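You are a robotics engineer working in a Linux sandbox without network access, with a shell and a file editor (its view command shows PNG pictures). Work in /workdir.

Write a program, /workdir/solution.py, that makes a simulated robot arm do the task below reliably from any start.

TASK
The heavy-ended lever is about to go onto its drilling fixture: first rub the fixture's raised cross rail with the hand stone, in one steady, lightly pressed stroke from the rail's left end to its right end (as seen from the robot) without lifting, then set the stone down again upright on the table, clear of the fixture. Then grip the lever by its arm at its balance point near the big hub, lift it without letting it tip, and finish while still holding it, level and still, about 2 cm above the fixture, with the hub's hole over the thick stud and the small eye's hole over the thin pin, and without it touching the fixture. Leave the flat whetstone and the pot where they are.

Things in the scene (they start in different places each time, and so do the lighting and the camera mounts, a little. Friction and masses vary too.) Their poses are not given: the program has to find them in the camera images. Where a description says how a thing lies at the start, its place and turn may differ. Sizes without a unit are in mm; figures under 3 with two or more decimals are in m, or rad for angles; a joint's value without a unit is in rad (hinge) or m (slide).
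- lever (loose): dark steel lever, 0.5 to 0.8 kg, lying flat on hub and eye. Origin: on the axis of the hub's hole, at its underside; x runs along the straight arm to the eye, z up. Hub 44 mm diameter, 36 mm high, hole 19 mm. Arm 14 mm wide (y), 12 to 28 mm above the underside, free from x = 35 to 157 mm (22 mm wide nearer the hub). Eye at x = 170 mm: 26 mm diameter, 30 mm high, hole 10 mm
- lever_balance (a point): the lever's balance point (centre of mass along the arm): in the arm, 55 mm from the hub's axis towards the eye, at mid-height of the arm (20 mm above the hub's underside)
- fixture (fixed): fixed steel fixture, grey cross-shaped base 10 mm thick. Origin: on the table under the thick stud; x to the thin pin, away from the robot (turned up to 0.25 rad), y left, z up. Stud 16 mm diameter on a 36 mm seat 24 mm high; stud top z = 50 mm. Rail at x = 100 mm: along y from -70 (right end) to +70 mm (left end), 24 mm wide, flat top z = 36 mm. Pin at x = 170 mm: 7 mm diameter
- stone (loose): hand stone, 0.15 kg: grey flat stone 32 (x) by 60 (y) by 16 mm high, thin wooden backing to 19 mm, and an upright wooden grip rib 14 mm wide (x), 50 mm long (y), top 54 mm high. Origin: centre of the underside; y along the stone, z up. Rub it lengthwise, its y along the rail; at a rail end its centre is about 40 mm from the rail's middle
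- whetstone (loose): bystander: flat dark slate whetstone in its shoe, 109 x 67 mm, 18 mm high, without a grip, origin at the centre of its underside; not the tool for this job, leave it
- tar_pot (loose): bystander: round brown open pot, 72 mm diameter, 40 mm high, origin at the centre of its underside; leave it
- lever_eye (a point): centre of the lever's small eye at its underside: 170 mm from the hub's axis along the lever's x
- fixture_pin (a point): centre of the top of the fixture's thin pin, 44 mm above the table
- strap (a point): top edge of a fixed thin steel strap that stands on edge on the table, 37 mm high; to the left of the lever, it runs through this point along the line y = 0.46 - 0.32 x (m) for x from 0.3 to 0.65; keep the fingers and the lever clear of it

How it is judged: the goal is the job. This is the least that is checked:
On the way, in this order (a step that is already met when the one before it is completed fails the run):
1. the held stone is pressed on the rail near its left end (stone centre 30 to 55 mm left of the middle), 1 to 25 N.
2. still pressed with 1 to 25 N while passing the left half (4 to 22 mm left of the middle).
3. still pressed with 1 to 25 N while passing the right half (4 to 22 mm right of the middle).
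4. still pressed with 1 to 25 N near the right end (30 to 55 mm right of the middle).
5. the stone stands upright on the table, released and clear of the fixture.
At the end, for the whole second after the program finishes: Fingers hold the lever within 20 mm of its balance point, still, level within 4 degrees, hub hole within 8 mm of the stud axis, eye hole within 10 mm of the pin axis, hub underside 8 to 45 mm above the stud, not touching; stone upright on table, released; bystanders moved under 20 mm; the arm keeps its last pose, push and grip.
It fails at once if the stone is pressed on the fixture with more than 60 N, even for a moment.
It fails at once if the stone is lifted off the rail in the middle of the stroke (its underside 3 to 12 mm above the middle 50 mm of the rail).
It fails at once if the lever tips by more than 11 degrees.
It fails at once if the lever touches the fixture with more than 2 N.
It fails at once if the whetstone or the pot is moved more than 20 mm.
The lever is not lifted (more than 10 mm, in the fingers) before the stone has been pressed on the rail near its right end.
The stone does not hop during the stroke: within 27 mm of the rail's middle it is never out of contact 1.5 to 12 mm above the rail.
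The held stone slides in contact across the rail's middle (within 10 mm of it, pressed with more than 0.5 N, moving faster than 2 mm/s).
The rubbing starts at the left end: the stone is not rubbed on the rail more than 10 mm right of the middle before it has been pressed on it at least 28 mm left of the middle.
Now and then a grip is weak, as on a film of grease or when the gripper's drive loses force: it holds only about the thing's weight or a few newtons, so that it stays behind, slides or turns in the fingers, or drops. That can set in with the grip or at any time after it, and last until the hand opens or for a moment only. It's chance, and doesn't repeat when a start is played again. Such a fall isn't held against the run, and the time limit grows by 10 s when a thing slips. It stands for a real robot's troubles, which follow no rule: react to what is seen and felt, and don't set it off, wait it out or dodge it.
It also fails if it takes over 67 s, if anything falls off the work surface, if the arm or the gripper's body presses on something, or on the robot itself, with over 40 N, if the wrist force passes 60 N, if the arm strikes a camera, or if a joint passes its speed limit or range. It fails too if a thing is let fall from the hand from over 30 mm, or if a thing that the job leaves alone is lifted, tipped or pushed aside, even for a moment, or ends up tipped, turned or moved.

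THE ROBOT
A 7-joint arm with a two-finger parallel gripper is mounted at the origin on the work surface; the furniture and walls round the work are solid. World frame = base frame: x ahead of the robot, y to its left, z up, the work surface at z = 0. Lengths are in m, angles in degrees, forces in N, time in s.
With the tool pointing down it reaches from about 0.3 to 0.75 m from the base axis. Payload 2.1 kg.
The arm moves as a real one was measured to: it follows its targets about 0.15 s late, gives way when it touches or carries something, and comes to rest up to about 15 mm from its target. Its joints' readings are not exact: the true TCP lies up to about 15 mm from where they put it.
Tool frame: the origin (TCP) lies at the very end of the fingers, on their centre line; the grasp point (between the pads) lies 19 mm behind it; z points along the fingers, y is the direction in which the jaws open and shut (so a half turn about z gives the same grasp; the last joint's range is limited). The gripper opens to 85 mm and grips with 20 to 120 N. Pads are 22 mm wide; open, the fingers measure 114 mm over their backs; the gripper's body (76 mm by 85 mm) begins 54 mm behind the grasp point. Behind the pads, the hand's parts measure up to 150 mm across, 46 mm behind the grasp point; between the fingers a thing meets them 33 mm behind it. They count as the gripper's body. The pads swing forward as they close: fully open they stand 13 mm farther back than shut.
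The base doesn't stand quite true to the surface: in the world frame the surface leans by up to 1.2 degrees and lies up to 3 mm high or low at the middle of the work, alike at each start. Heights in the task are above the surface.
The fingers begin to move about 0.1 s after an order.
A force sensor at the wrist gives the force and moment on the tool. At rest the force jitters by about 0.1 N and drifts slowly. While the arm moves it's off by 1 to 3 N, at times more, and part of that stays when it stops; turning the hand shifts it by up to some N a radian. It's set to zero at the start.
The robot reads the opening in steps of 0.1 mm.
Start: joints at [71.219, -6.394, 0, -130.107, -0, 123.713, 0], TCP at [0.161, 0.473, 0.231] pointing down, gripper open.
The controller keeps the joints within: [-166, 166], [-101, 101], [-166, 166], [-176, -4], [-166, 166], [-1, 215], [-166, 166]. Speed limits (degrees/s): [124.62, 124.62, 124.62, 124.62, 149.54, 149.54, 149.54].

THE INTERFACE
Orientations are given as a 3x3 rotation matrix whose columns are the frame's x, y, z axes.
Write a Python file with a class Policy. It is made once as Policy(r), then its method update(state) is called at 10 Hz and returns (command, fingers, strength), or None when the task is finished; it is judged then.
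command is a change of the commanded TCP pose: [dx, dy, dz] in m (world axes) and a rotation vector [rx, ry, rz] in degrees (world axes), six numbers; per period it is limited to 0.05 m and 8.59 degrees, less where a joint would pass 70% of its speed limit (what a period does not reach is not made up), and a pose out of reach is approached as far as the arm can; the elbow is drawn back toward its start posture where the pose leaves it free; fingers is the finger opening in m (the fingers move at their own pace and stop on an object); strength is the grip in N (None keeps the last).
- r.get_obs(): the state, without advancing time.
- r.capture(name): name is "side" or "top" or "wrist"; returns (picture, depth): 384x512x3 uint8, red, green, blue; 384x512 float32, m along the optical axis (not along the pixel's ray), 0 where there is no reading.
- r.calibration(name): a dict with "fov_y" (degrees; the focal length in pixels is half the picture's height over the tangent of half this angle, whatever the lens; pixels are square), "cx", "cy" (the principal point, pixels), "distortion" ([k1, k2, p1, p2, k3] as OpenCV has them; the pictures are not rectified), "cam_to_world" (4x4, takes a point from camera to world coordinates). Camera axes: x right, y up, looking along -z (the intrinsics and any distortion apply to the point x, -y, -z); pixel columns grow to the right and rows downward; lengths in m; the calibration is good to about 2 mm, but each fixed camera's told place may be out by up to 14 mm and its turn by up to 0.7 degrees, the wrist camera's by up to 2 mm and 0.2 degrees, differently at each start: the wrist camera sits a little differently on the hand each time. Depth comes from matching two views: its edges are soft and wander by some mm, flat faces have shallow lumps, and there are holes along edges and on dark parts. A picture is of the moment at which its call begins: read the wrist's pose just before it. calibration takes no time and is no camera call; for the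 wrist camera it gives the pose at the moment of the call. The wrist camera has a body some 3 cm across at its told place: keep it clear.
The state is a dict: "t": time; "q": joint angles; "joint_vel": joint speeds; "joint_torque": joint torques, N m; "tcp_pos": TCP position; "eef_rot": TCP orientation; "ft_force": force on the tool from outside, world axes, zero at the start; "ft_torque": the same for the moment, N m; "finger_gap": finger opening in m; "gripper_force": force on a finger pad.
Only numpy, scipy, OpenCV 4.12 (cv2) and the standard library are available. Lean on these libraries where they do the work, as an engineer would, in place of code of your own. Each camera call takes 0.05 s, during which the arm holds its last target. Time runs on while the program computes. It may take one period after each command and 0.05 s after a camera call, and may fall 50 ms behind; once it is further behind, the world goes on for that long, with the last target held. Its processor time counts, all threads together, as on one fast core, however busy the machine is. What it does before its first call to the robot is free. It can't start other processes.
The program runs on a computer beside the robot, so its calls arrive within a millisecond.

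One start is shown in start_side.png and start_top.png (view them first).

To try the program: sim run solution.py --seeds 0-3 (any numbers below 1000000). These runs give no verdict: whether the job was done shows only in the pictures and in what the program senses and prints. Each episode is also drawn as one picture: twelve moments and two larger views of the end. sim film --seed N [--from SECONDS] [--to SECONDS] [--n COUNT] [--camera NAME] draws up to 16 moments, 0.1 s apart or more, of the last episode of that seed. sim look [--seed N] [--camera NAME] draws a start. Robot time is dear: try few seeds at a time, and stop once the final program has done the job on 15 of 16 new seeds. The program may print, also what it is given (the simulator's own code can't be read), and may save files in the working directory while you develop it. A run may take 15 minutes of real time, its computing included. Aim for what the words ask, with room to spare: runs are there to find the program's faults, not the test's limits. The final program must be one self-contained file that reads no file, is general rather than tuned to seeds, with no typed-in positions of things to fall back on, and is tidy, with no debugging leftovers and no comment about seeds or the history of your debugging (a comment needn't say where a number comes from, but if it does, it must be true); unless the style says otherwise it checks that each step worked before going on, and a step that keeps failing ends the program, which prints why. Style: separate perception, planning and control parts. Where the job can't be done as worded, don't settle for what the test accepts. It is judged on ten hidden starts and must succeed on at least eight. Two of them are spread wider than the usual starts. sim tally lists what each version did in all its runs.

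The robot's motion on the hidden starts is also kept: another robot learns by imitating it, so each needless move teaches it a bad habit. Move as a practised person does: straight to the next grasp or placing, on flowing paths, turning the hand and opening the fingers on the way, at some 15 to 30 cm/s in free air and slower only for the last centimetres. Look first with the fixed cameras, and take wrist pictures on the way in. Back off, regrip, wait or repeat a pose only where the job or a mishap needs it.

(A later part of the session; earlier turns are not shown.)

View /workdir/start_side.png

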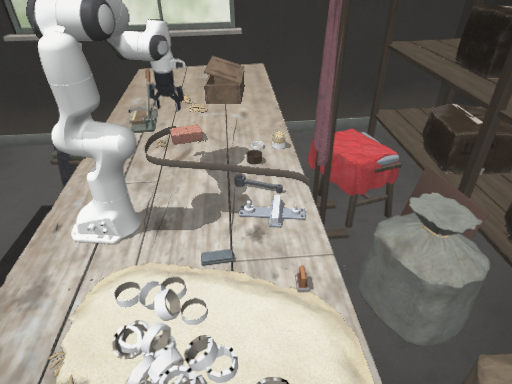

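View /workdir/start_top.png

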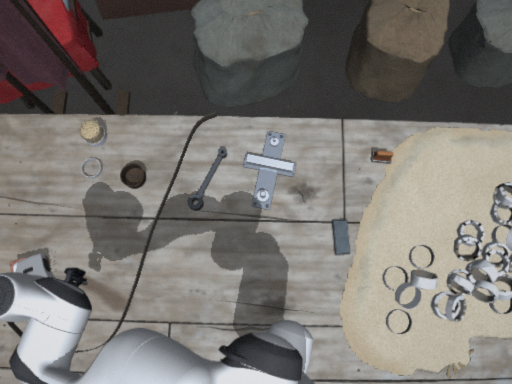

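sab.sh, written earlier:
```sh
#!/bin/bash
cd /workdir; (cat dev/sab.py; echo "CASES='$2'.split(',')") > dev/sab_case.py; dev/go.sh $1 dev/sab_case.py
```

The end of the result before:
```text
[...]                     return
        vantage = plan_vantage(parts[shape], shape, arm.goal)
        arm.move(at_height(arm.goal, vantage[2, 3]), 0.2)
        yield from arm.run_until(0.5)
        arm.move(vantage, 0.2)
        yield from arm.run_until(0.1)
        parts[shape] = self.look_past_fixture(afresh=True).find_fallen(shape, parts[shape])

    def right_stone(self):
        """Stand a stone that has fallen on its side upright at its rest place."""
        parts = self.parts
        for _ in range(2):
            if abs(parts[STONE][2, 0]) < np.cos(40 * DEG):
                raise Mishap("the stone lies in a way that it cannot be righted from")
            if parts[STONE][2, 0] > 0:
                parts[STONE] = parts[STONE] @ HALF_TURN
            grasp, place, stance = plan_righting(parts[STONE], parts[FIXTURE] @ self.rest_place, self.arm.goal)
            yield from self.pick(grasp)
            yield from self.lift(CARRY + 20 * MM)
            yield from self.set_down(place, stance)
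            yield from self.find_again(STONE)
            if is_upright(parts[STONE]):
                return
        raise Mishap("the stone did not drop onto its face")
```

```bash
cd /workdir && md5sum solution.py && sim run solution.py --seeds 100-103 2>&1 | tail -60
```

```text
2afab65843580ee23a61da7d73c7aca4  solution.py
seed 100: ran (21.17 s, 0.17 s of it while the program computed)
  peaks (forces smoothed over 0.04 s; joint_speed as a share of its limit): {'wrist_N': 9.08, 'joint_speed': 0.66}
  printed:
    Done: the lever is held over the fixture, its hub 3.8 mm and its eye 4.1 mm from their places, 0.2 degrees from level.
seed 101: ran (20.22 s, 0.42 s of it while the program computed)
  peaks (forces smoothed over 0.04 s; joint_speed as a share of its limit): {'wrist_N': 9.56, 'joint_speed': 0.58}
  printed:
    Done: the lever is held over the fixture, its hub 2.7 mm and its eye 2.4 mm from their places, 0.1 degrees from level.
seed 102: ran (21.46 s, 0.66 s of it while the program computed)
  peaks (forces smoothed over 0.04 s; joint_speed as a share of its limit): {'wrist_N': 9.02, 'joint_speed': 0.57}
  printed:
    Done: the lever is held over the fixture, its hub 1.7 mm and its eye 1.0 mm from their places, 0.1 degrees from level.
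seed 103: ran (20.57 s, 0.27 s of it while the program computed)
  peaks (forces smoothed over 0.04 s; joint_speed as a share of its limit): {'wrist_N': 9.69, 'joint_speed': 0.43}
  printed:
    Done: the lever is held over the fixture, its hub 3.3 mm and its eye 2.8 mm from their places, 0.5 degrees from level.
seed 100 drawn, picture: /workdir/pics/film_51_100.png
seed 101 drawn, picture: /workdir/pics/film_51_101.png
seed 102 drawn, picture: /workdir/pics/film_51_102.png
seed 103 drawn, picture: /workdir/pics/film_51_103.png
4 run
```

View /workdir/pics/film_51_100.png

View /workdir/pics/film_51_103.png

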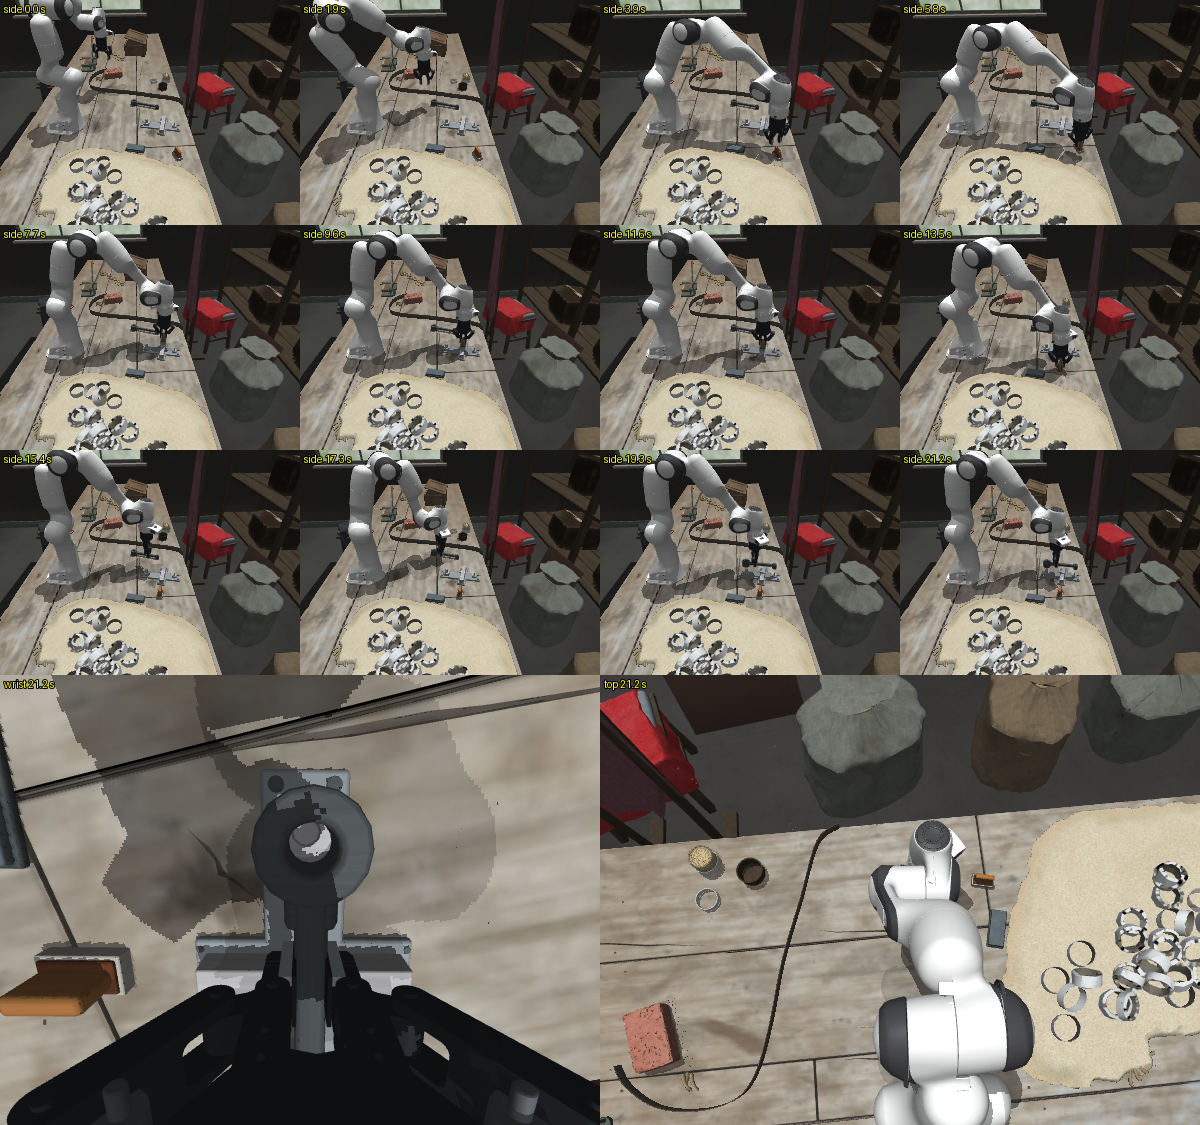

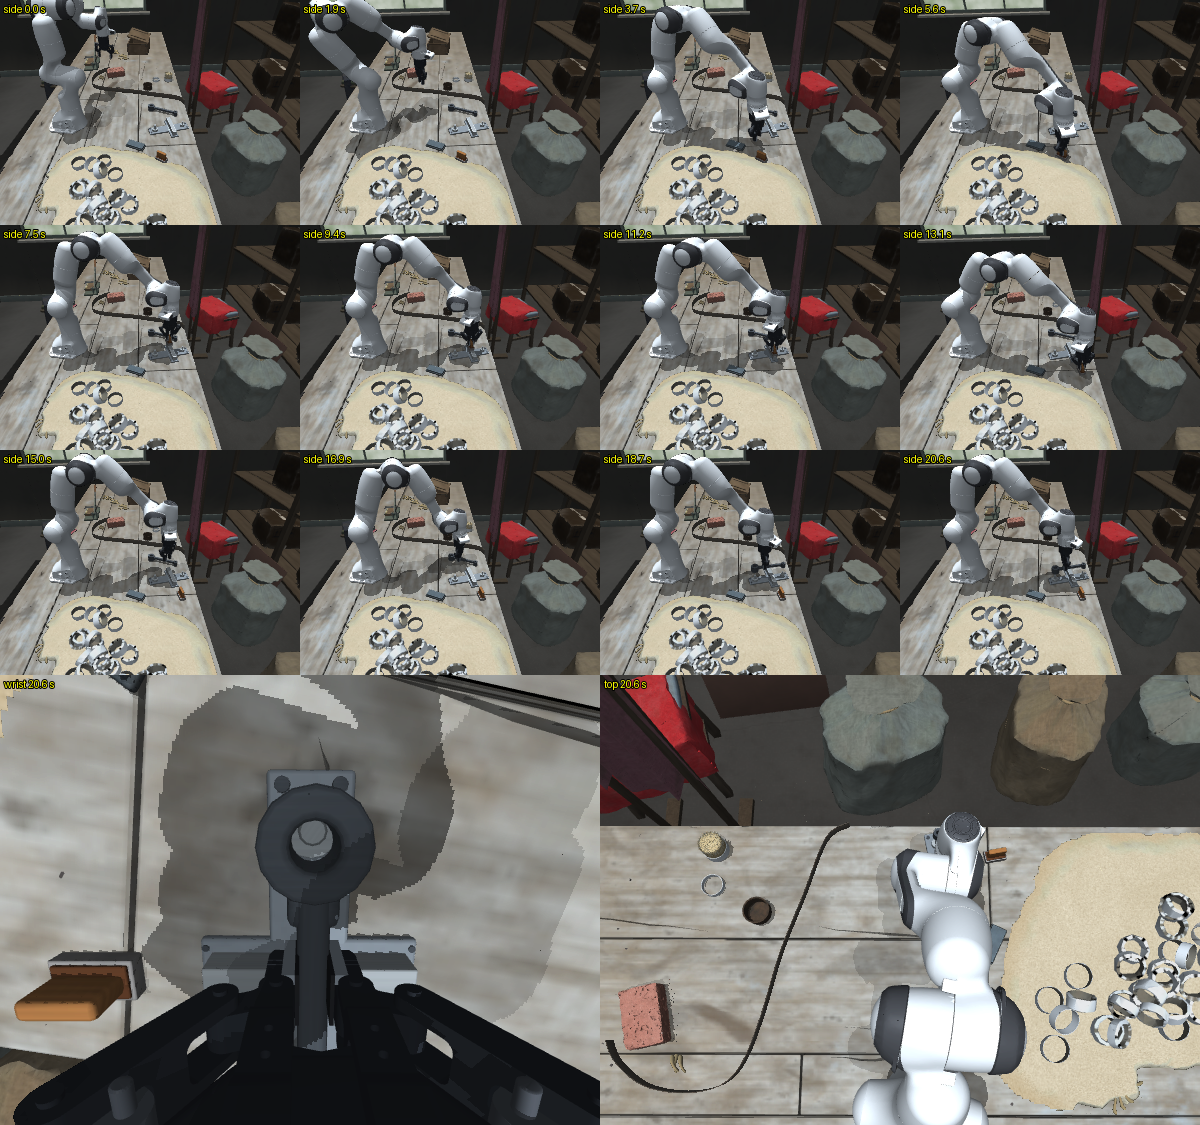

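```bash
cd /workdir && sim run solution.py --seeds 104-109 2>&1 | tail -60
```

```text
seed 104: ran (22.82 s, 0.42 s of it while the program computed)
  peaks (forces smoothed over 0.04 s; joint_speed as a share of its limit): {'wrist_N': 7.98, 'joint_speed': 0.6}
  printed:
    17.3 s, present lever: the lever slips as it is lifted.
    17.5 s, present lever: the lever has left the fingers.
    Done: the lever is held over the fixture, its hub 2.1 mm and its eye 1.9 mm from their places, 0.2 degrees from level.
seed 105: ran (21.82 s, 0.32 s of it while the program computed)
  peaks (forces smoothed over 0.04 s; joint_speed as a share of its limit): {'wrist_N': 8.57, 'joint_speed': 0.61}
  printed:
    Done: the lever is held over the fixture, its hub 1.8 mm and its eye 1.3 mm from their places, 0.2 degrees from level.
seed 106: ran (21.31 s, 0.31 s of it while the program computed)
  peaks (forces smoothed over 0.04 s; joint_speed as a share of its limit): {'wrist_N': 9.62, 'joint_speed': 0.58}
  printed:
    Done: the lever is held over the fixture, its hub 0.7 mm and its eye 0.4 mm from their places, 0.1 degrees from level.
seed 107: ran (21.19 s, 0.49 s of it while the program computed)
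  peaks (forces smoothed over 0.04 s; joint_speed as a share of its limit): {'wrist_N': 9.9, 'joint_speed': 0.6}
  printed:
    Done: the lever is held over the fixture, its hub 1.3 mm and its eye 1.5 mm from their places, 0.1 degrees from level.
seed 108: ran (21.67 s, 0.57 s of it while the program computed)
  peaks (forces smoothed over 0.04 s; joint_speed as a share of its limit): {'wrist_N': 8.15, 'joint_speed': 0.62}
  printed:
    Done: the lever is held over the fixture, its hub 1.2 mm and its eye 0.7 mm from their places, 0.2 degrees from level.
seed 109: ran (21.27 s, 0.67 s of it while the program computed)
  peaks (forces smoothed over 0.04 s; joint_speed as a share of its limit): {'wrist_N': 8.1, 'joint_speed': 0.59}
  printed:
    Done: the lever is held over the fixture, its hub 1.2 mm and its eye 1.2 mm from their places, 0.2 degrees from level.
seed 104 drawn, picture: /workdir/pics/film_57_104.png
seed 105 drawn, picture: /workdir/pics/film_57_105.png
seed 106 drawn, picture: /workdir/pics/film_57_106.png
seed 107 drawn, picture: /workdir/pics/film_57_107.png
seed 108 drawn, picture: /workdir/pics/film_57_108.png
seed 109 drawn, picture: /workdir/pics/film_57_109.png
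6 run
```

```bash
cd /workdir && sim film --seed 104 --from 16.4 --to 19.4 --n 16 --camera wrist; sim film --seed 104 --from 16.4 --to 17.9 --n 16 --camera side; sim tally | tail -30
```

```text
picture: /workdir/pics/part_1_104.png
picture: /workdir/pics/part_2_104.png
versions 1-11: 26 runs
version 12, dev/run.py: 1 runs, on seeds 8; peak wrist force 10 N, highest fall 5 mm, largest shift of a thing to be left alone 0 mm
version 13, dev/run.py: 1 runs, on seeds 9; peak wrist force 8 N, highest fall 43 mm, largest shift of a thing to be left alone 0 mm
version 14, dev/run.py: 2 runs, on seeds 9,12; peak wrist force 8 N, highest fall 0 mm, largest shift of a thing to be left alone 0 mm
version 15, dev/run.py: 1 runs, on seeds 11; peak wrist force 9 N, highest fall 0 mm, largest shift of a thing to be left alone 0 mm
version 16, dev/run.py: 2 runs, on seeds 1,4; peak wrist force 8 N, highest fall 0 mm, largest shift of a thing to be left alone 0 mm
version 17, dev/run.py: 1 runs, on seeds 1; peak wrist force 8 N, highest fall 0 mm, largest shift of a thing to be left alone 0 mm
version 18, dev/run.py: 2 runs, on seeds 2,4; peak wrist force 8 N, highest fall 1 mm, largest shift of a thing to be left alone 0 mm
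version 19, dev/run.py: 1 runs, on seeds 7; peak wrist force 9 N, highest fall 0 mm, largest shift of a thing to be left alone 0 mm
version 20, dev/run.py: 8 runs, on seeds 14-21; peak wrist force 10 N, highest fall 0 mm, largest shift of a thing to be left alone 0 mm
version 21, dev/run.py: 1 runs, on seeds 15; peak wrist force 9 N, highest fall 0 mm, largest shift of a thing to be left alone 0 mm
version 22, dev/run.py: 1 runs, on seeds 16; peak wrist force 12 N, highest fall 15 mm, largest shift of a thing to be left alone 0 mm
version 23, solution.py as it stands: 10 runs, on seeds 100-109; peak wrist force 10 N, highest fall 0 mm, largest shift of a thing to be left alone 0 mm
```

View /workdir/pics/part_1_104.png

View /workdir/pics/part_2_104.png

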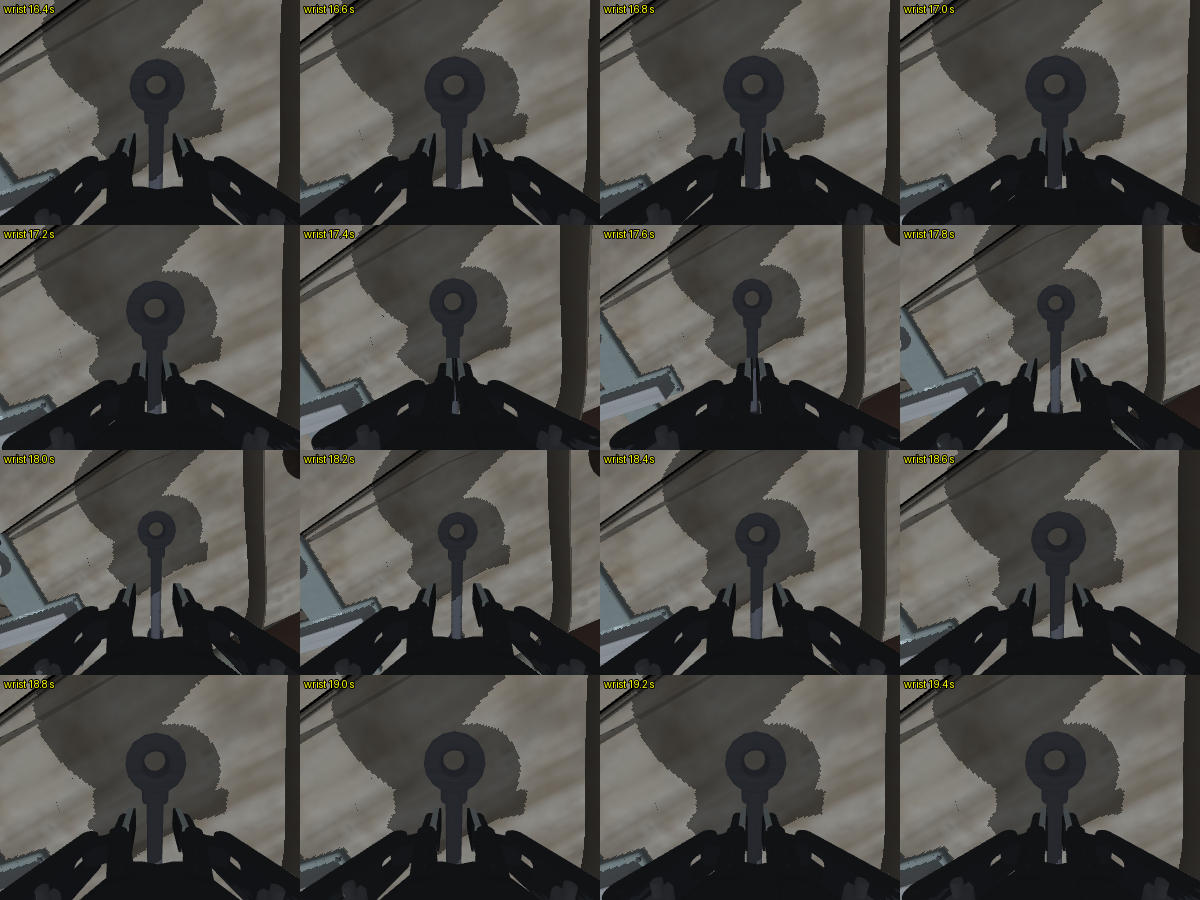

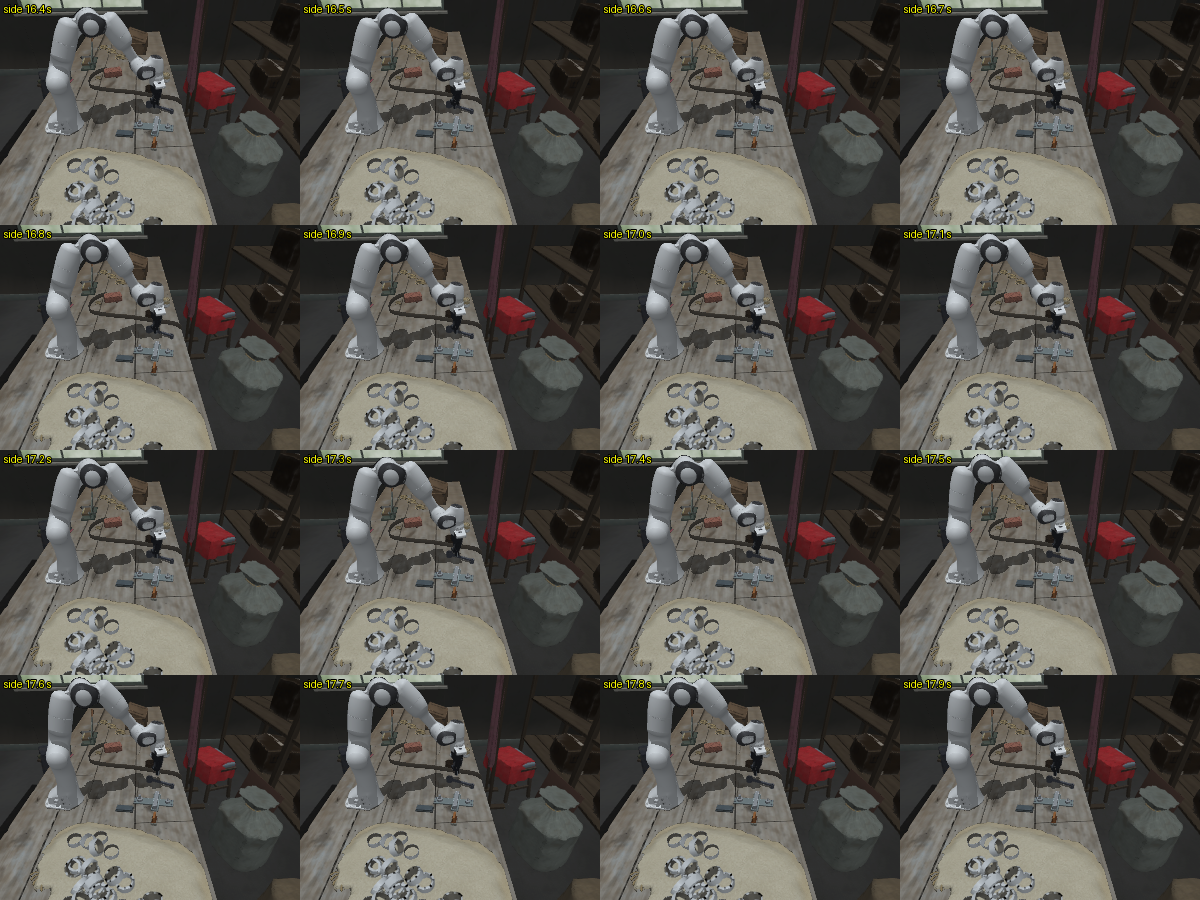

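```bash
cd /workdir && sim run solution.py --seeds 110-115 2>&1 | tail -60; sim tally | tail -3
```

```text
seed 110: ran (22.1 s, 0.3 s of it while the program computed)
  peaks (forces smoothed over 0.04 s; joint_speed as a share of its limit): {'wrist_N': 9.37, 'joint_speed': 0.67}
  printed:
    Done: the lever is held over the fixture, its hub 1.6 mm and its eye 1.6 mm from their places, 0.3 degrees from level.
seed 111: ran (21.65 s, 0.45 s of it while the program computed)
  peaks (forces smoothed over 0.04 s; joint_speed as a share of its limit): {'wrist_N': 8.68, 'joint_speed': 0.58}
  printed:
    Done: the lever is held over the fixture, its hub 1.9 mm and its eye 2.0 mm from their places, 0.3 degrees from level.
seed 112: ran (24.62 s, 0.33 s of it while the program computed)
  peaks (forces smoothed over 0.04 s; joint_speed as a share of its limit): {'wrist_N': 8.48, 'joint_speed': 0.62}
  printed:
    5.7 s, rub rail: the grip on the stone has lost its force.
    6.0 s, rub rail: the stone has left the fingers.
    Done: the lever is held over the fixture, its hub 1.1 mm and its eye 0.7 mm from their places, 0.1 degrees from level.
seed 113: ran (21.67 s, 0.68 s of it while the program computed)
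  peaks (forces smoothed over 0.04 s; joint_speed as a share of its limit): {'wrist_N': 8.81, 'joint_speed': 0.59}
  printed:
    Done: the lever is held over the fixture, its hub 1.3 mm and its eye 1.2 mm from their places, 0.1 degrees from level.
seed 114: ran (23.06 s, 0.46 s of it while the program computed)
  peaks (forces smoothed over 0.04 s; joint_speed as a share of its limit): {'wrist_N': 8.63, 'joint_speed': 0.66}
  printed:
    Done: the lever is held over the fixture, its hub 4.2 mm and its eye 3.9 mm from their places, 0.7 degrees from level.
seed 115: ran (21.19 s, 0.39 s of it while the program computed)
  peaks (forces smoothed over 0.04 s; joint_speed as a share of its limit): {'wrist_N': 9.43, 'joint_speed': 0.55}
  printed:
    Done: the lever is held over the fixture, its hub 1.3 mm and its eye 1.2 mm from their places, 0.2 degrees from level.
seed 110 drawn, picture: /workdir/pics/film_63_110.png
seed 111 drawn, picture: /workdir/pics/film_63_111.png
seed 112 drawn, picture: /workdir/pics/film_63_112.png
seed 113 drawn, picture: /workdir/pics/film_63_113.png
seed 114 drawn, picture: /workdir/pics/film_63_114.png
seed 115 drawn, picture: /workdir/pics/film_63_115.png
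6 run
version 21, dev/run.py: 1 runs, on seeds 15; peak wrist force 9 N, highest fall 0 mm, largest shift of a thing to be left alone 0 mm
version 22, dev/run.py: 1 runs, on seeds 16; peak wrist force 12 N, highest fall 15 mm, largest shift of a thing to be left alone 0 mm
version 23, solution.py as it stands: 16 runs, on seeds 100-115; peak wrist force 10 N, highest fall 0 mm, largest shift of a thing to be left alone 0 mm
```

```bash
cd /workdir && python3 - <<'E'
import cv2, glob, numpy as np
W,T=[],[]
for s in range(100,116):
    f=glob.glob(f'pics/film_*_{s}.png')[0]
    im=cv2.imread(f)
    for L,crop in ((W,im[675:,:600]),(T,im[675:,600:])):
        c=cv2.resize(crop,(400,300),interpolation=cv2.INTER_AREA)
        if L is W: c=(255*(c/255.)**0.7).astype(np.uint8)
        cv2.putText(c,str(s),(330,24),0,0.8,(0,255,255),2); L.append(c)
for n,L in (('ends_wrist',W),('ends_top',T)):
    cv2.imwrite(f'pics/{n}.png',np.vstack([np.hstack(L[i:i+4]) for i in range(0,16,4)]))
E
sim film --seed 112 --from 5.0 --to 9.5 --n 16 --camera wrist; sim film --seed 114 --from 8.0 --to 14.0 --n 16 --camera wrist; sim tally | head -3
```

```text
picture: /workdir/pics/part_3_112.png
picture: /workdir/pics/part_4_114.png
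versions 1-11: 26 runs
version 12, dev/run.py: 1 runs, on seeds 8; peak wrist force 10 N, highest fall 5 mm, largest shift of a thing to be left alone 0 mm
version 13, dev/run.py: 1 runs, on seeds 9; peak wrist force 8 N, highest fall 43 mm, largest shift of a thing to be left alone 0 mm
```

View /workdir/pics/ends_wrist.png

View /workdir/pics/part_3_112.png

View /workdir/pics/part_4_114.png

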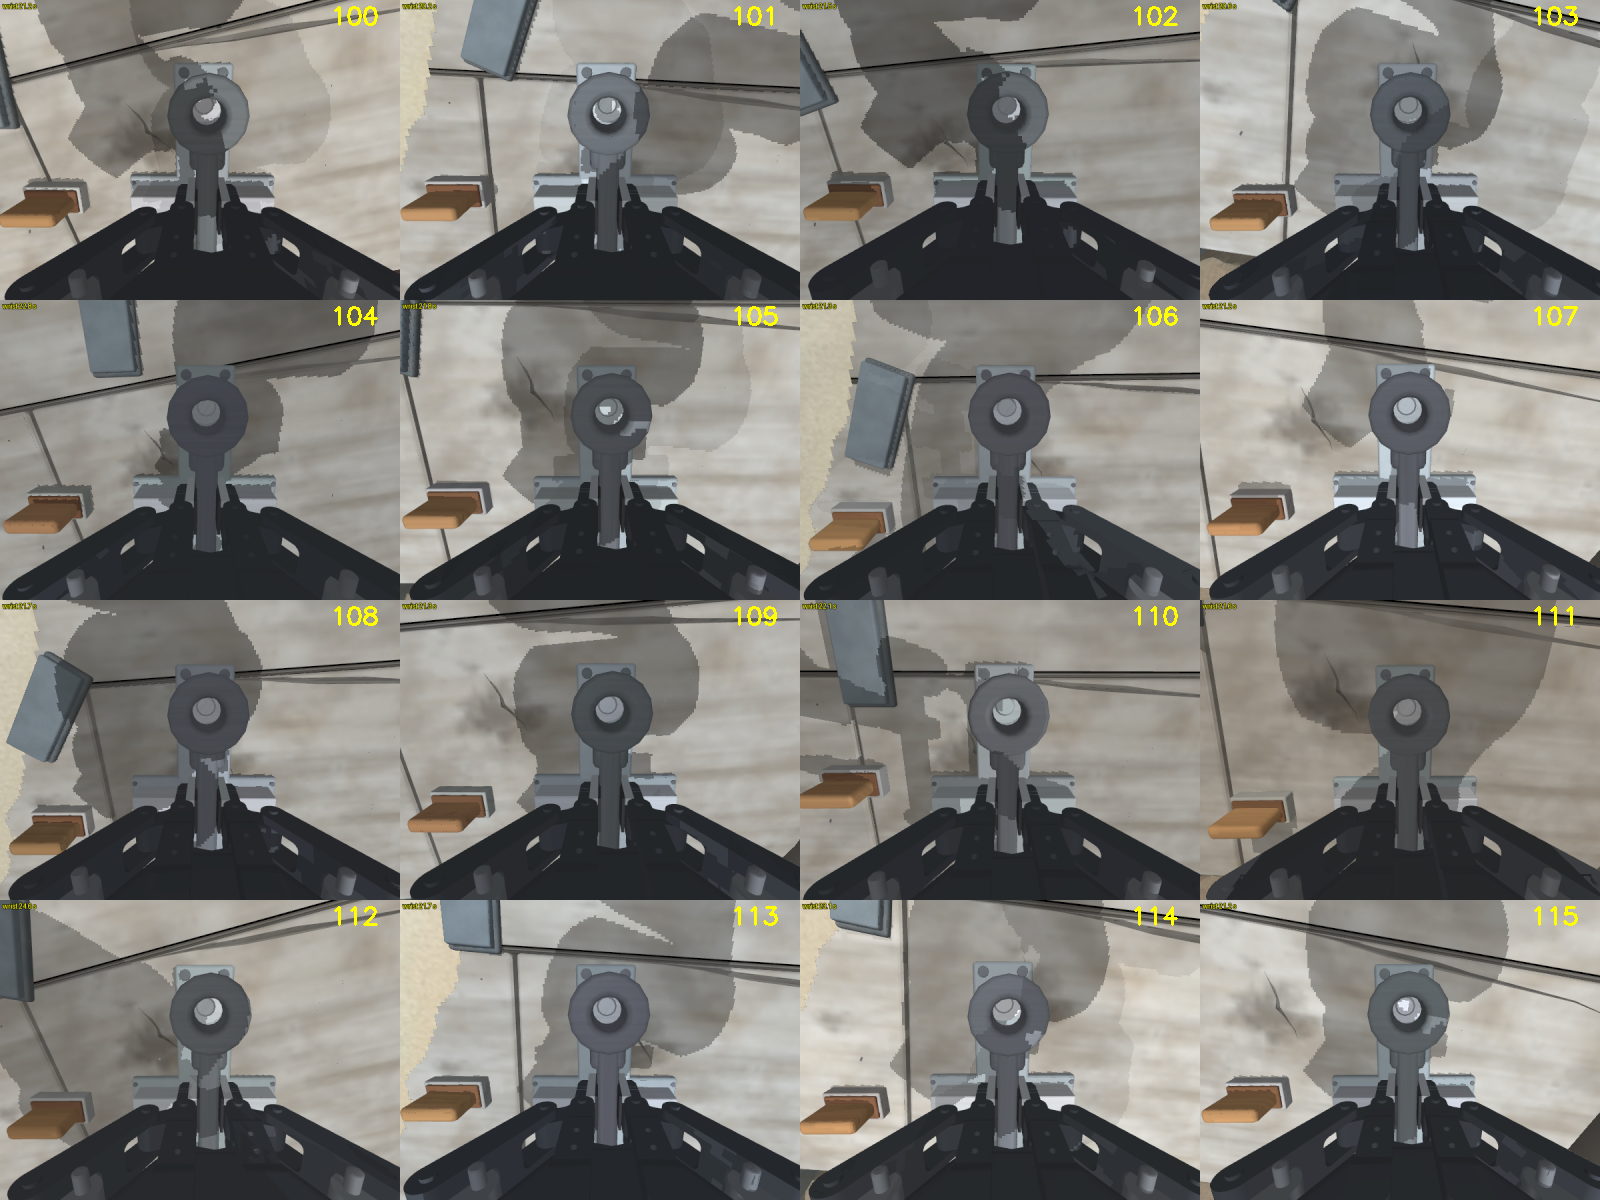

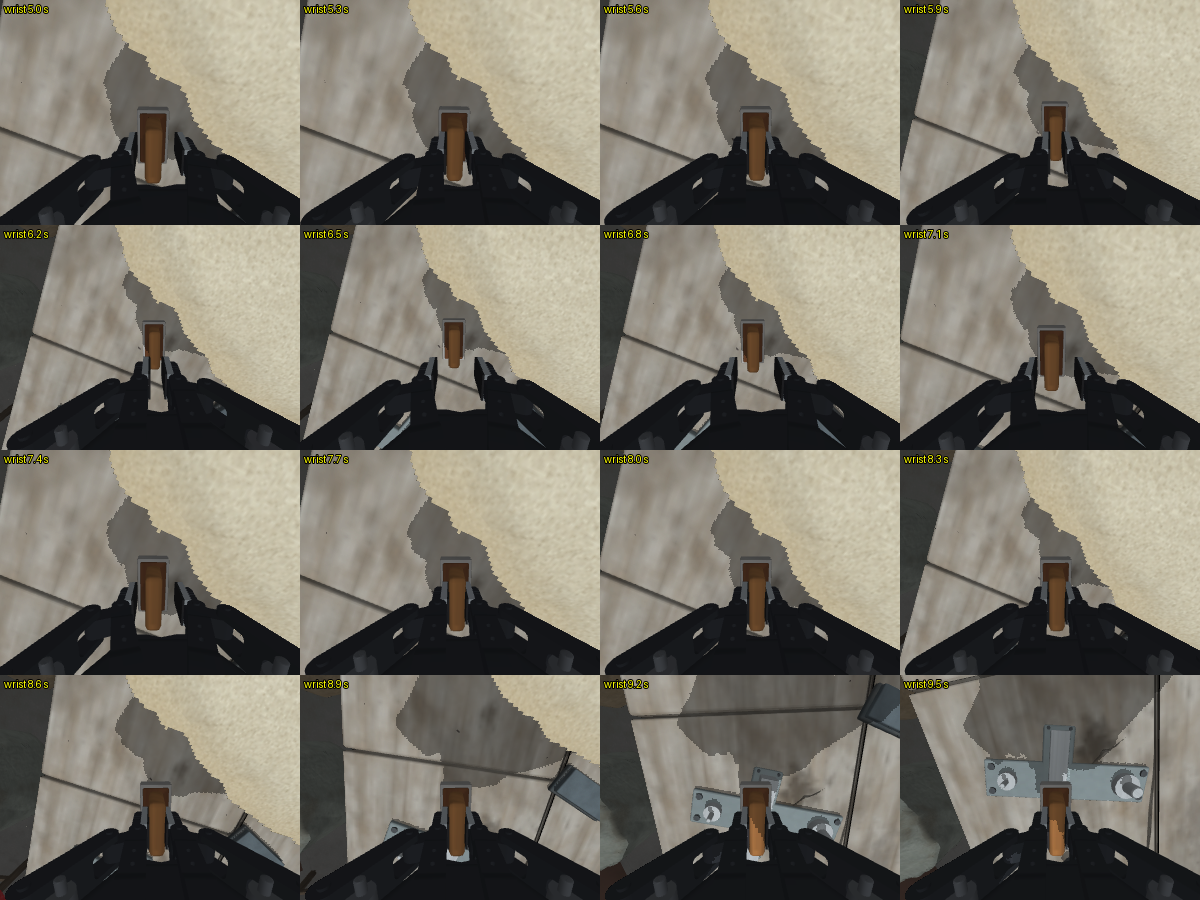

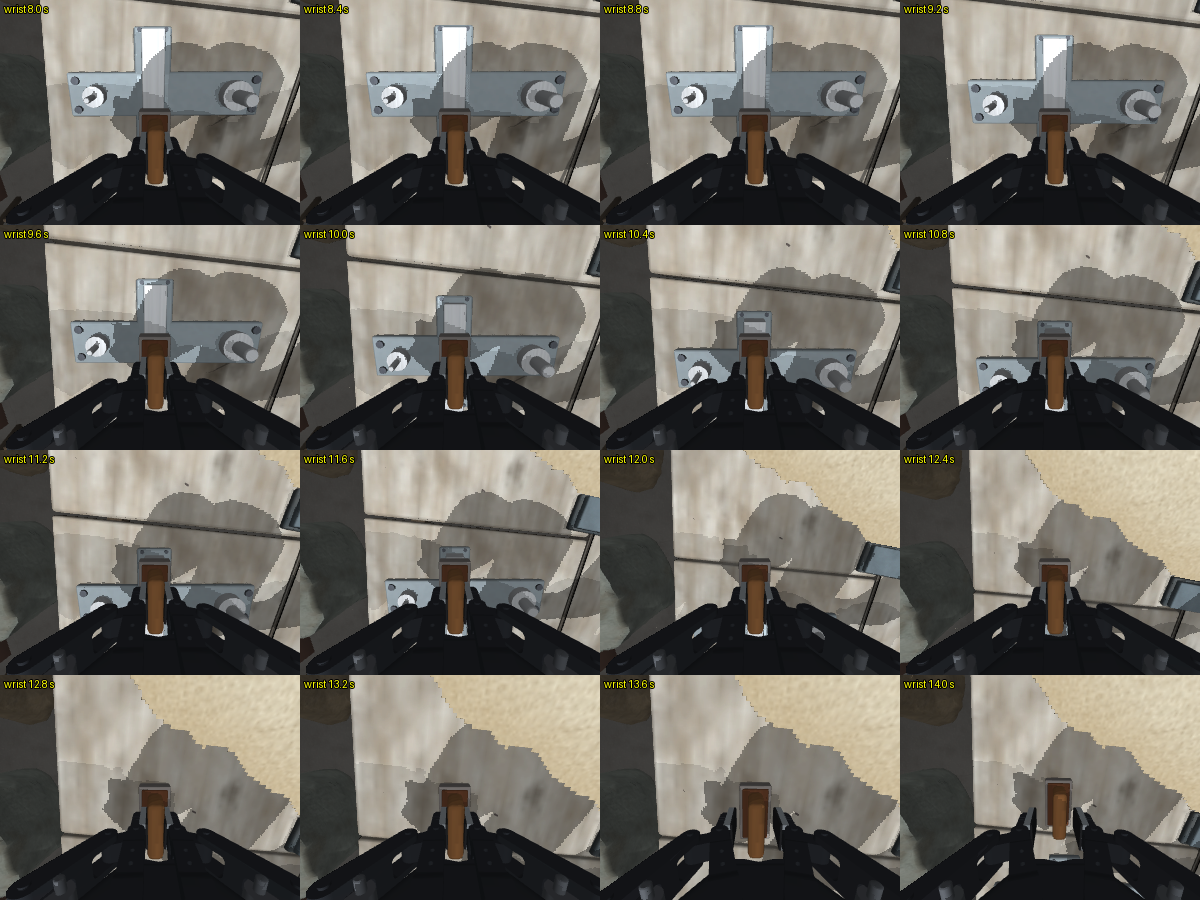

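```bash
cd /workdir && md5sum solution.py && grep -nE "open\(|np\.(save|load)|imwrite|seed|TODO|debug" solution.py; grep -nE "^(import|from) " solution.py; ls -lt logs | head -60; cat dev/sab.sh
```

```text
2afab65843580ee23a61da7d73c7aca4  solution.py
7:import copy
8:from contextlib import suppress
9:from dataclasses import dataclass
11:import cv2
12:import numpy as np
13:from scipy.optimize import least_squares
14:from scipy.spatial.transform import Rotation
total 975484
-rw-r--r-- 1 agent agent 33365281 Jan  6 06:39 217573449_2496.pkl
-rw-r--r-- 1 agent agent 38915553 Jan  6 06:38 217489757_2471.pkl
-rw-r--r-- 1 agent agent 22272522 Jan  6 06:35 217348029_2370.pkl
-rw-r--r-- 1 agent agent 22290775 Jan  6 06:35 217342989_2354.pkl
-rw-r--r-- 1 agent agent 22303778 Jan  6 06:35 217341270_2346.pkl
-rw-r--r-- 1 agent agent 22292094 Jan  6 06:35 217337178_2357.pkl
-rw-r--r-- 1 agent agent 22289523 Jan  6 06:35 217310142_2316.pkl
-rw-r--r-- 1 agent agent 22298573 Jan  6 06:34 217299229_2315.pkl
-rw-r--r-- 1 agent agent 22279058 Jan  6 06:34 217298502_2314.pkl
-rw-r--r-- 1 agent agent 22273884 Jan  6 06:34 217294383_2317.pkl
-rw-r--r-- 1 agent agent 26520941 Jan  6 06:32 217164628_2229.pkl
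-rw-r--r-- 1 agent agent 51556374 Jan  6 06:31 217099065_2189.pkl
-rw-r--r-- 1 agent agent 26494570 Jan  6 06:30 217059395_2190.pkl
-rw-r--r-- 1 agent agent 30679166 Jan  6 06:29 216946028_2096.pkl
-rw-r--r-- 1 agent agent 25128950 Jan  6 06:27 216862760_2059.pkl
-rw-r--r-- 1 agent agent 26528454 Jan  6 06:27 216859842_2058.pkl
-rw-r--r-- 1 agent agent 30678526 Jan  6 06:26 216780165_1941.pkl
-rw-r--r-- 1 agent agent 30680869 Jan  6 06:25 216705851_1901.pkl
-rw-r--r-- 1 agent agent 32064072 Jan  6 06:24 216689838_1902.pkl
-rw-r--r-- 1 agent agent 38935013 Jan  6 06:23 216605389_1863.pkl
-rw-r--r-- 1 agent agent 30603571 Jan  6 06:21 216518197_1838.pkl
-rw-r--r-- 1 agent agent 30620797 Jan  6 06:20 216453785_1811.pkl
-rw-r--r-- 1 agent agent 22312662 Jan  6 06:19 216394971_1784.pkl
-rw-r--r-- 1 agent agent 29242228 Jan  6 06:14 216092205_1619.pkl
-rw-r--r-- 1 agent agent 22289727 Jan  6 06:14 216078526_1627.pkl
-rw-r--r-- 1 agent agent 22291012 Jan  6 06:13 216039130_1587.pkl
-rw-r--r-- 1 agent agent 22294896 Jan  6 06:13 216038966_1590.pkl
-rw-r--r-- 1 agent agent 22302695 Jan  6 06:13 216034641_1591.pkl
-rw-r--r-- 1 agent agent 19444939 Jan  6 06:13 216019282_1589.pkl
-rw-r--r-- 1 agent agent 40307166 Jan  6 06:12 215973116_1563.pkl
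-rw-r--r-- 1 agent agent 38928841 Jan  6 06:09 215775831_1470.pkl
-rw-r--r-- 1 agent agent 19450902 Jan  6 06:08 215705069_1446.pkl
-rw-r--r-- 1 agent agent 12519669 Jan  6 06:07 215661452_1421.pkl
-rw-r--r-- 1 agent agent 20910891 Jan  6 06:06 215568378_1286.pkl
-rw-r--r-- 1 agent agent 20918700 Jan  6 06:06 215566244_1288.pkl
-rw-r--r-- 1 agent agent 20931642 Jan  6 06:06 215563336_1287.pkl
-rw-r--r-- 1 agent agent 20935602 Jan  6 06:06 215562667_1285.pkl
-rw-r--r-- 1 agent agent 12661764 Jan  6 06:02 215324331_1192.pkl
#!/bin/bash
cd /workdir; (cat dev/sab.py; echo "CASES='$2'.split(',')") > dev/sab_case.py; dev/go.sh $1 dev/sab_case.py
```

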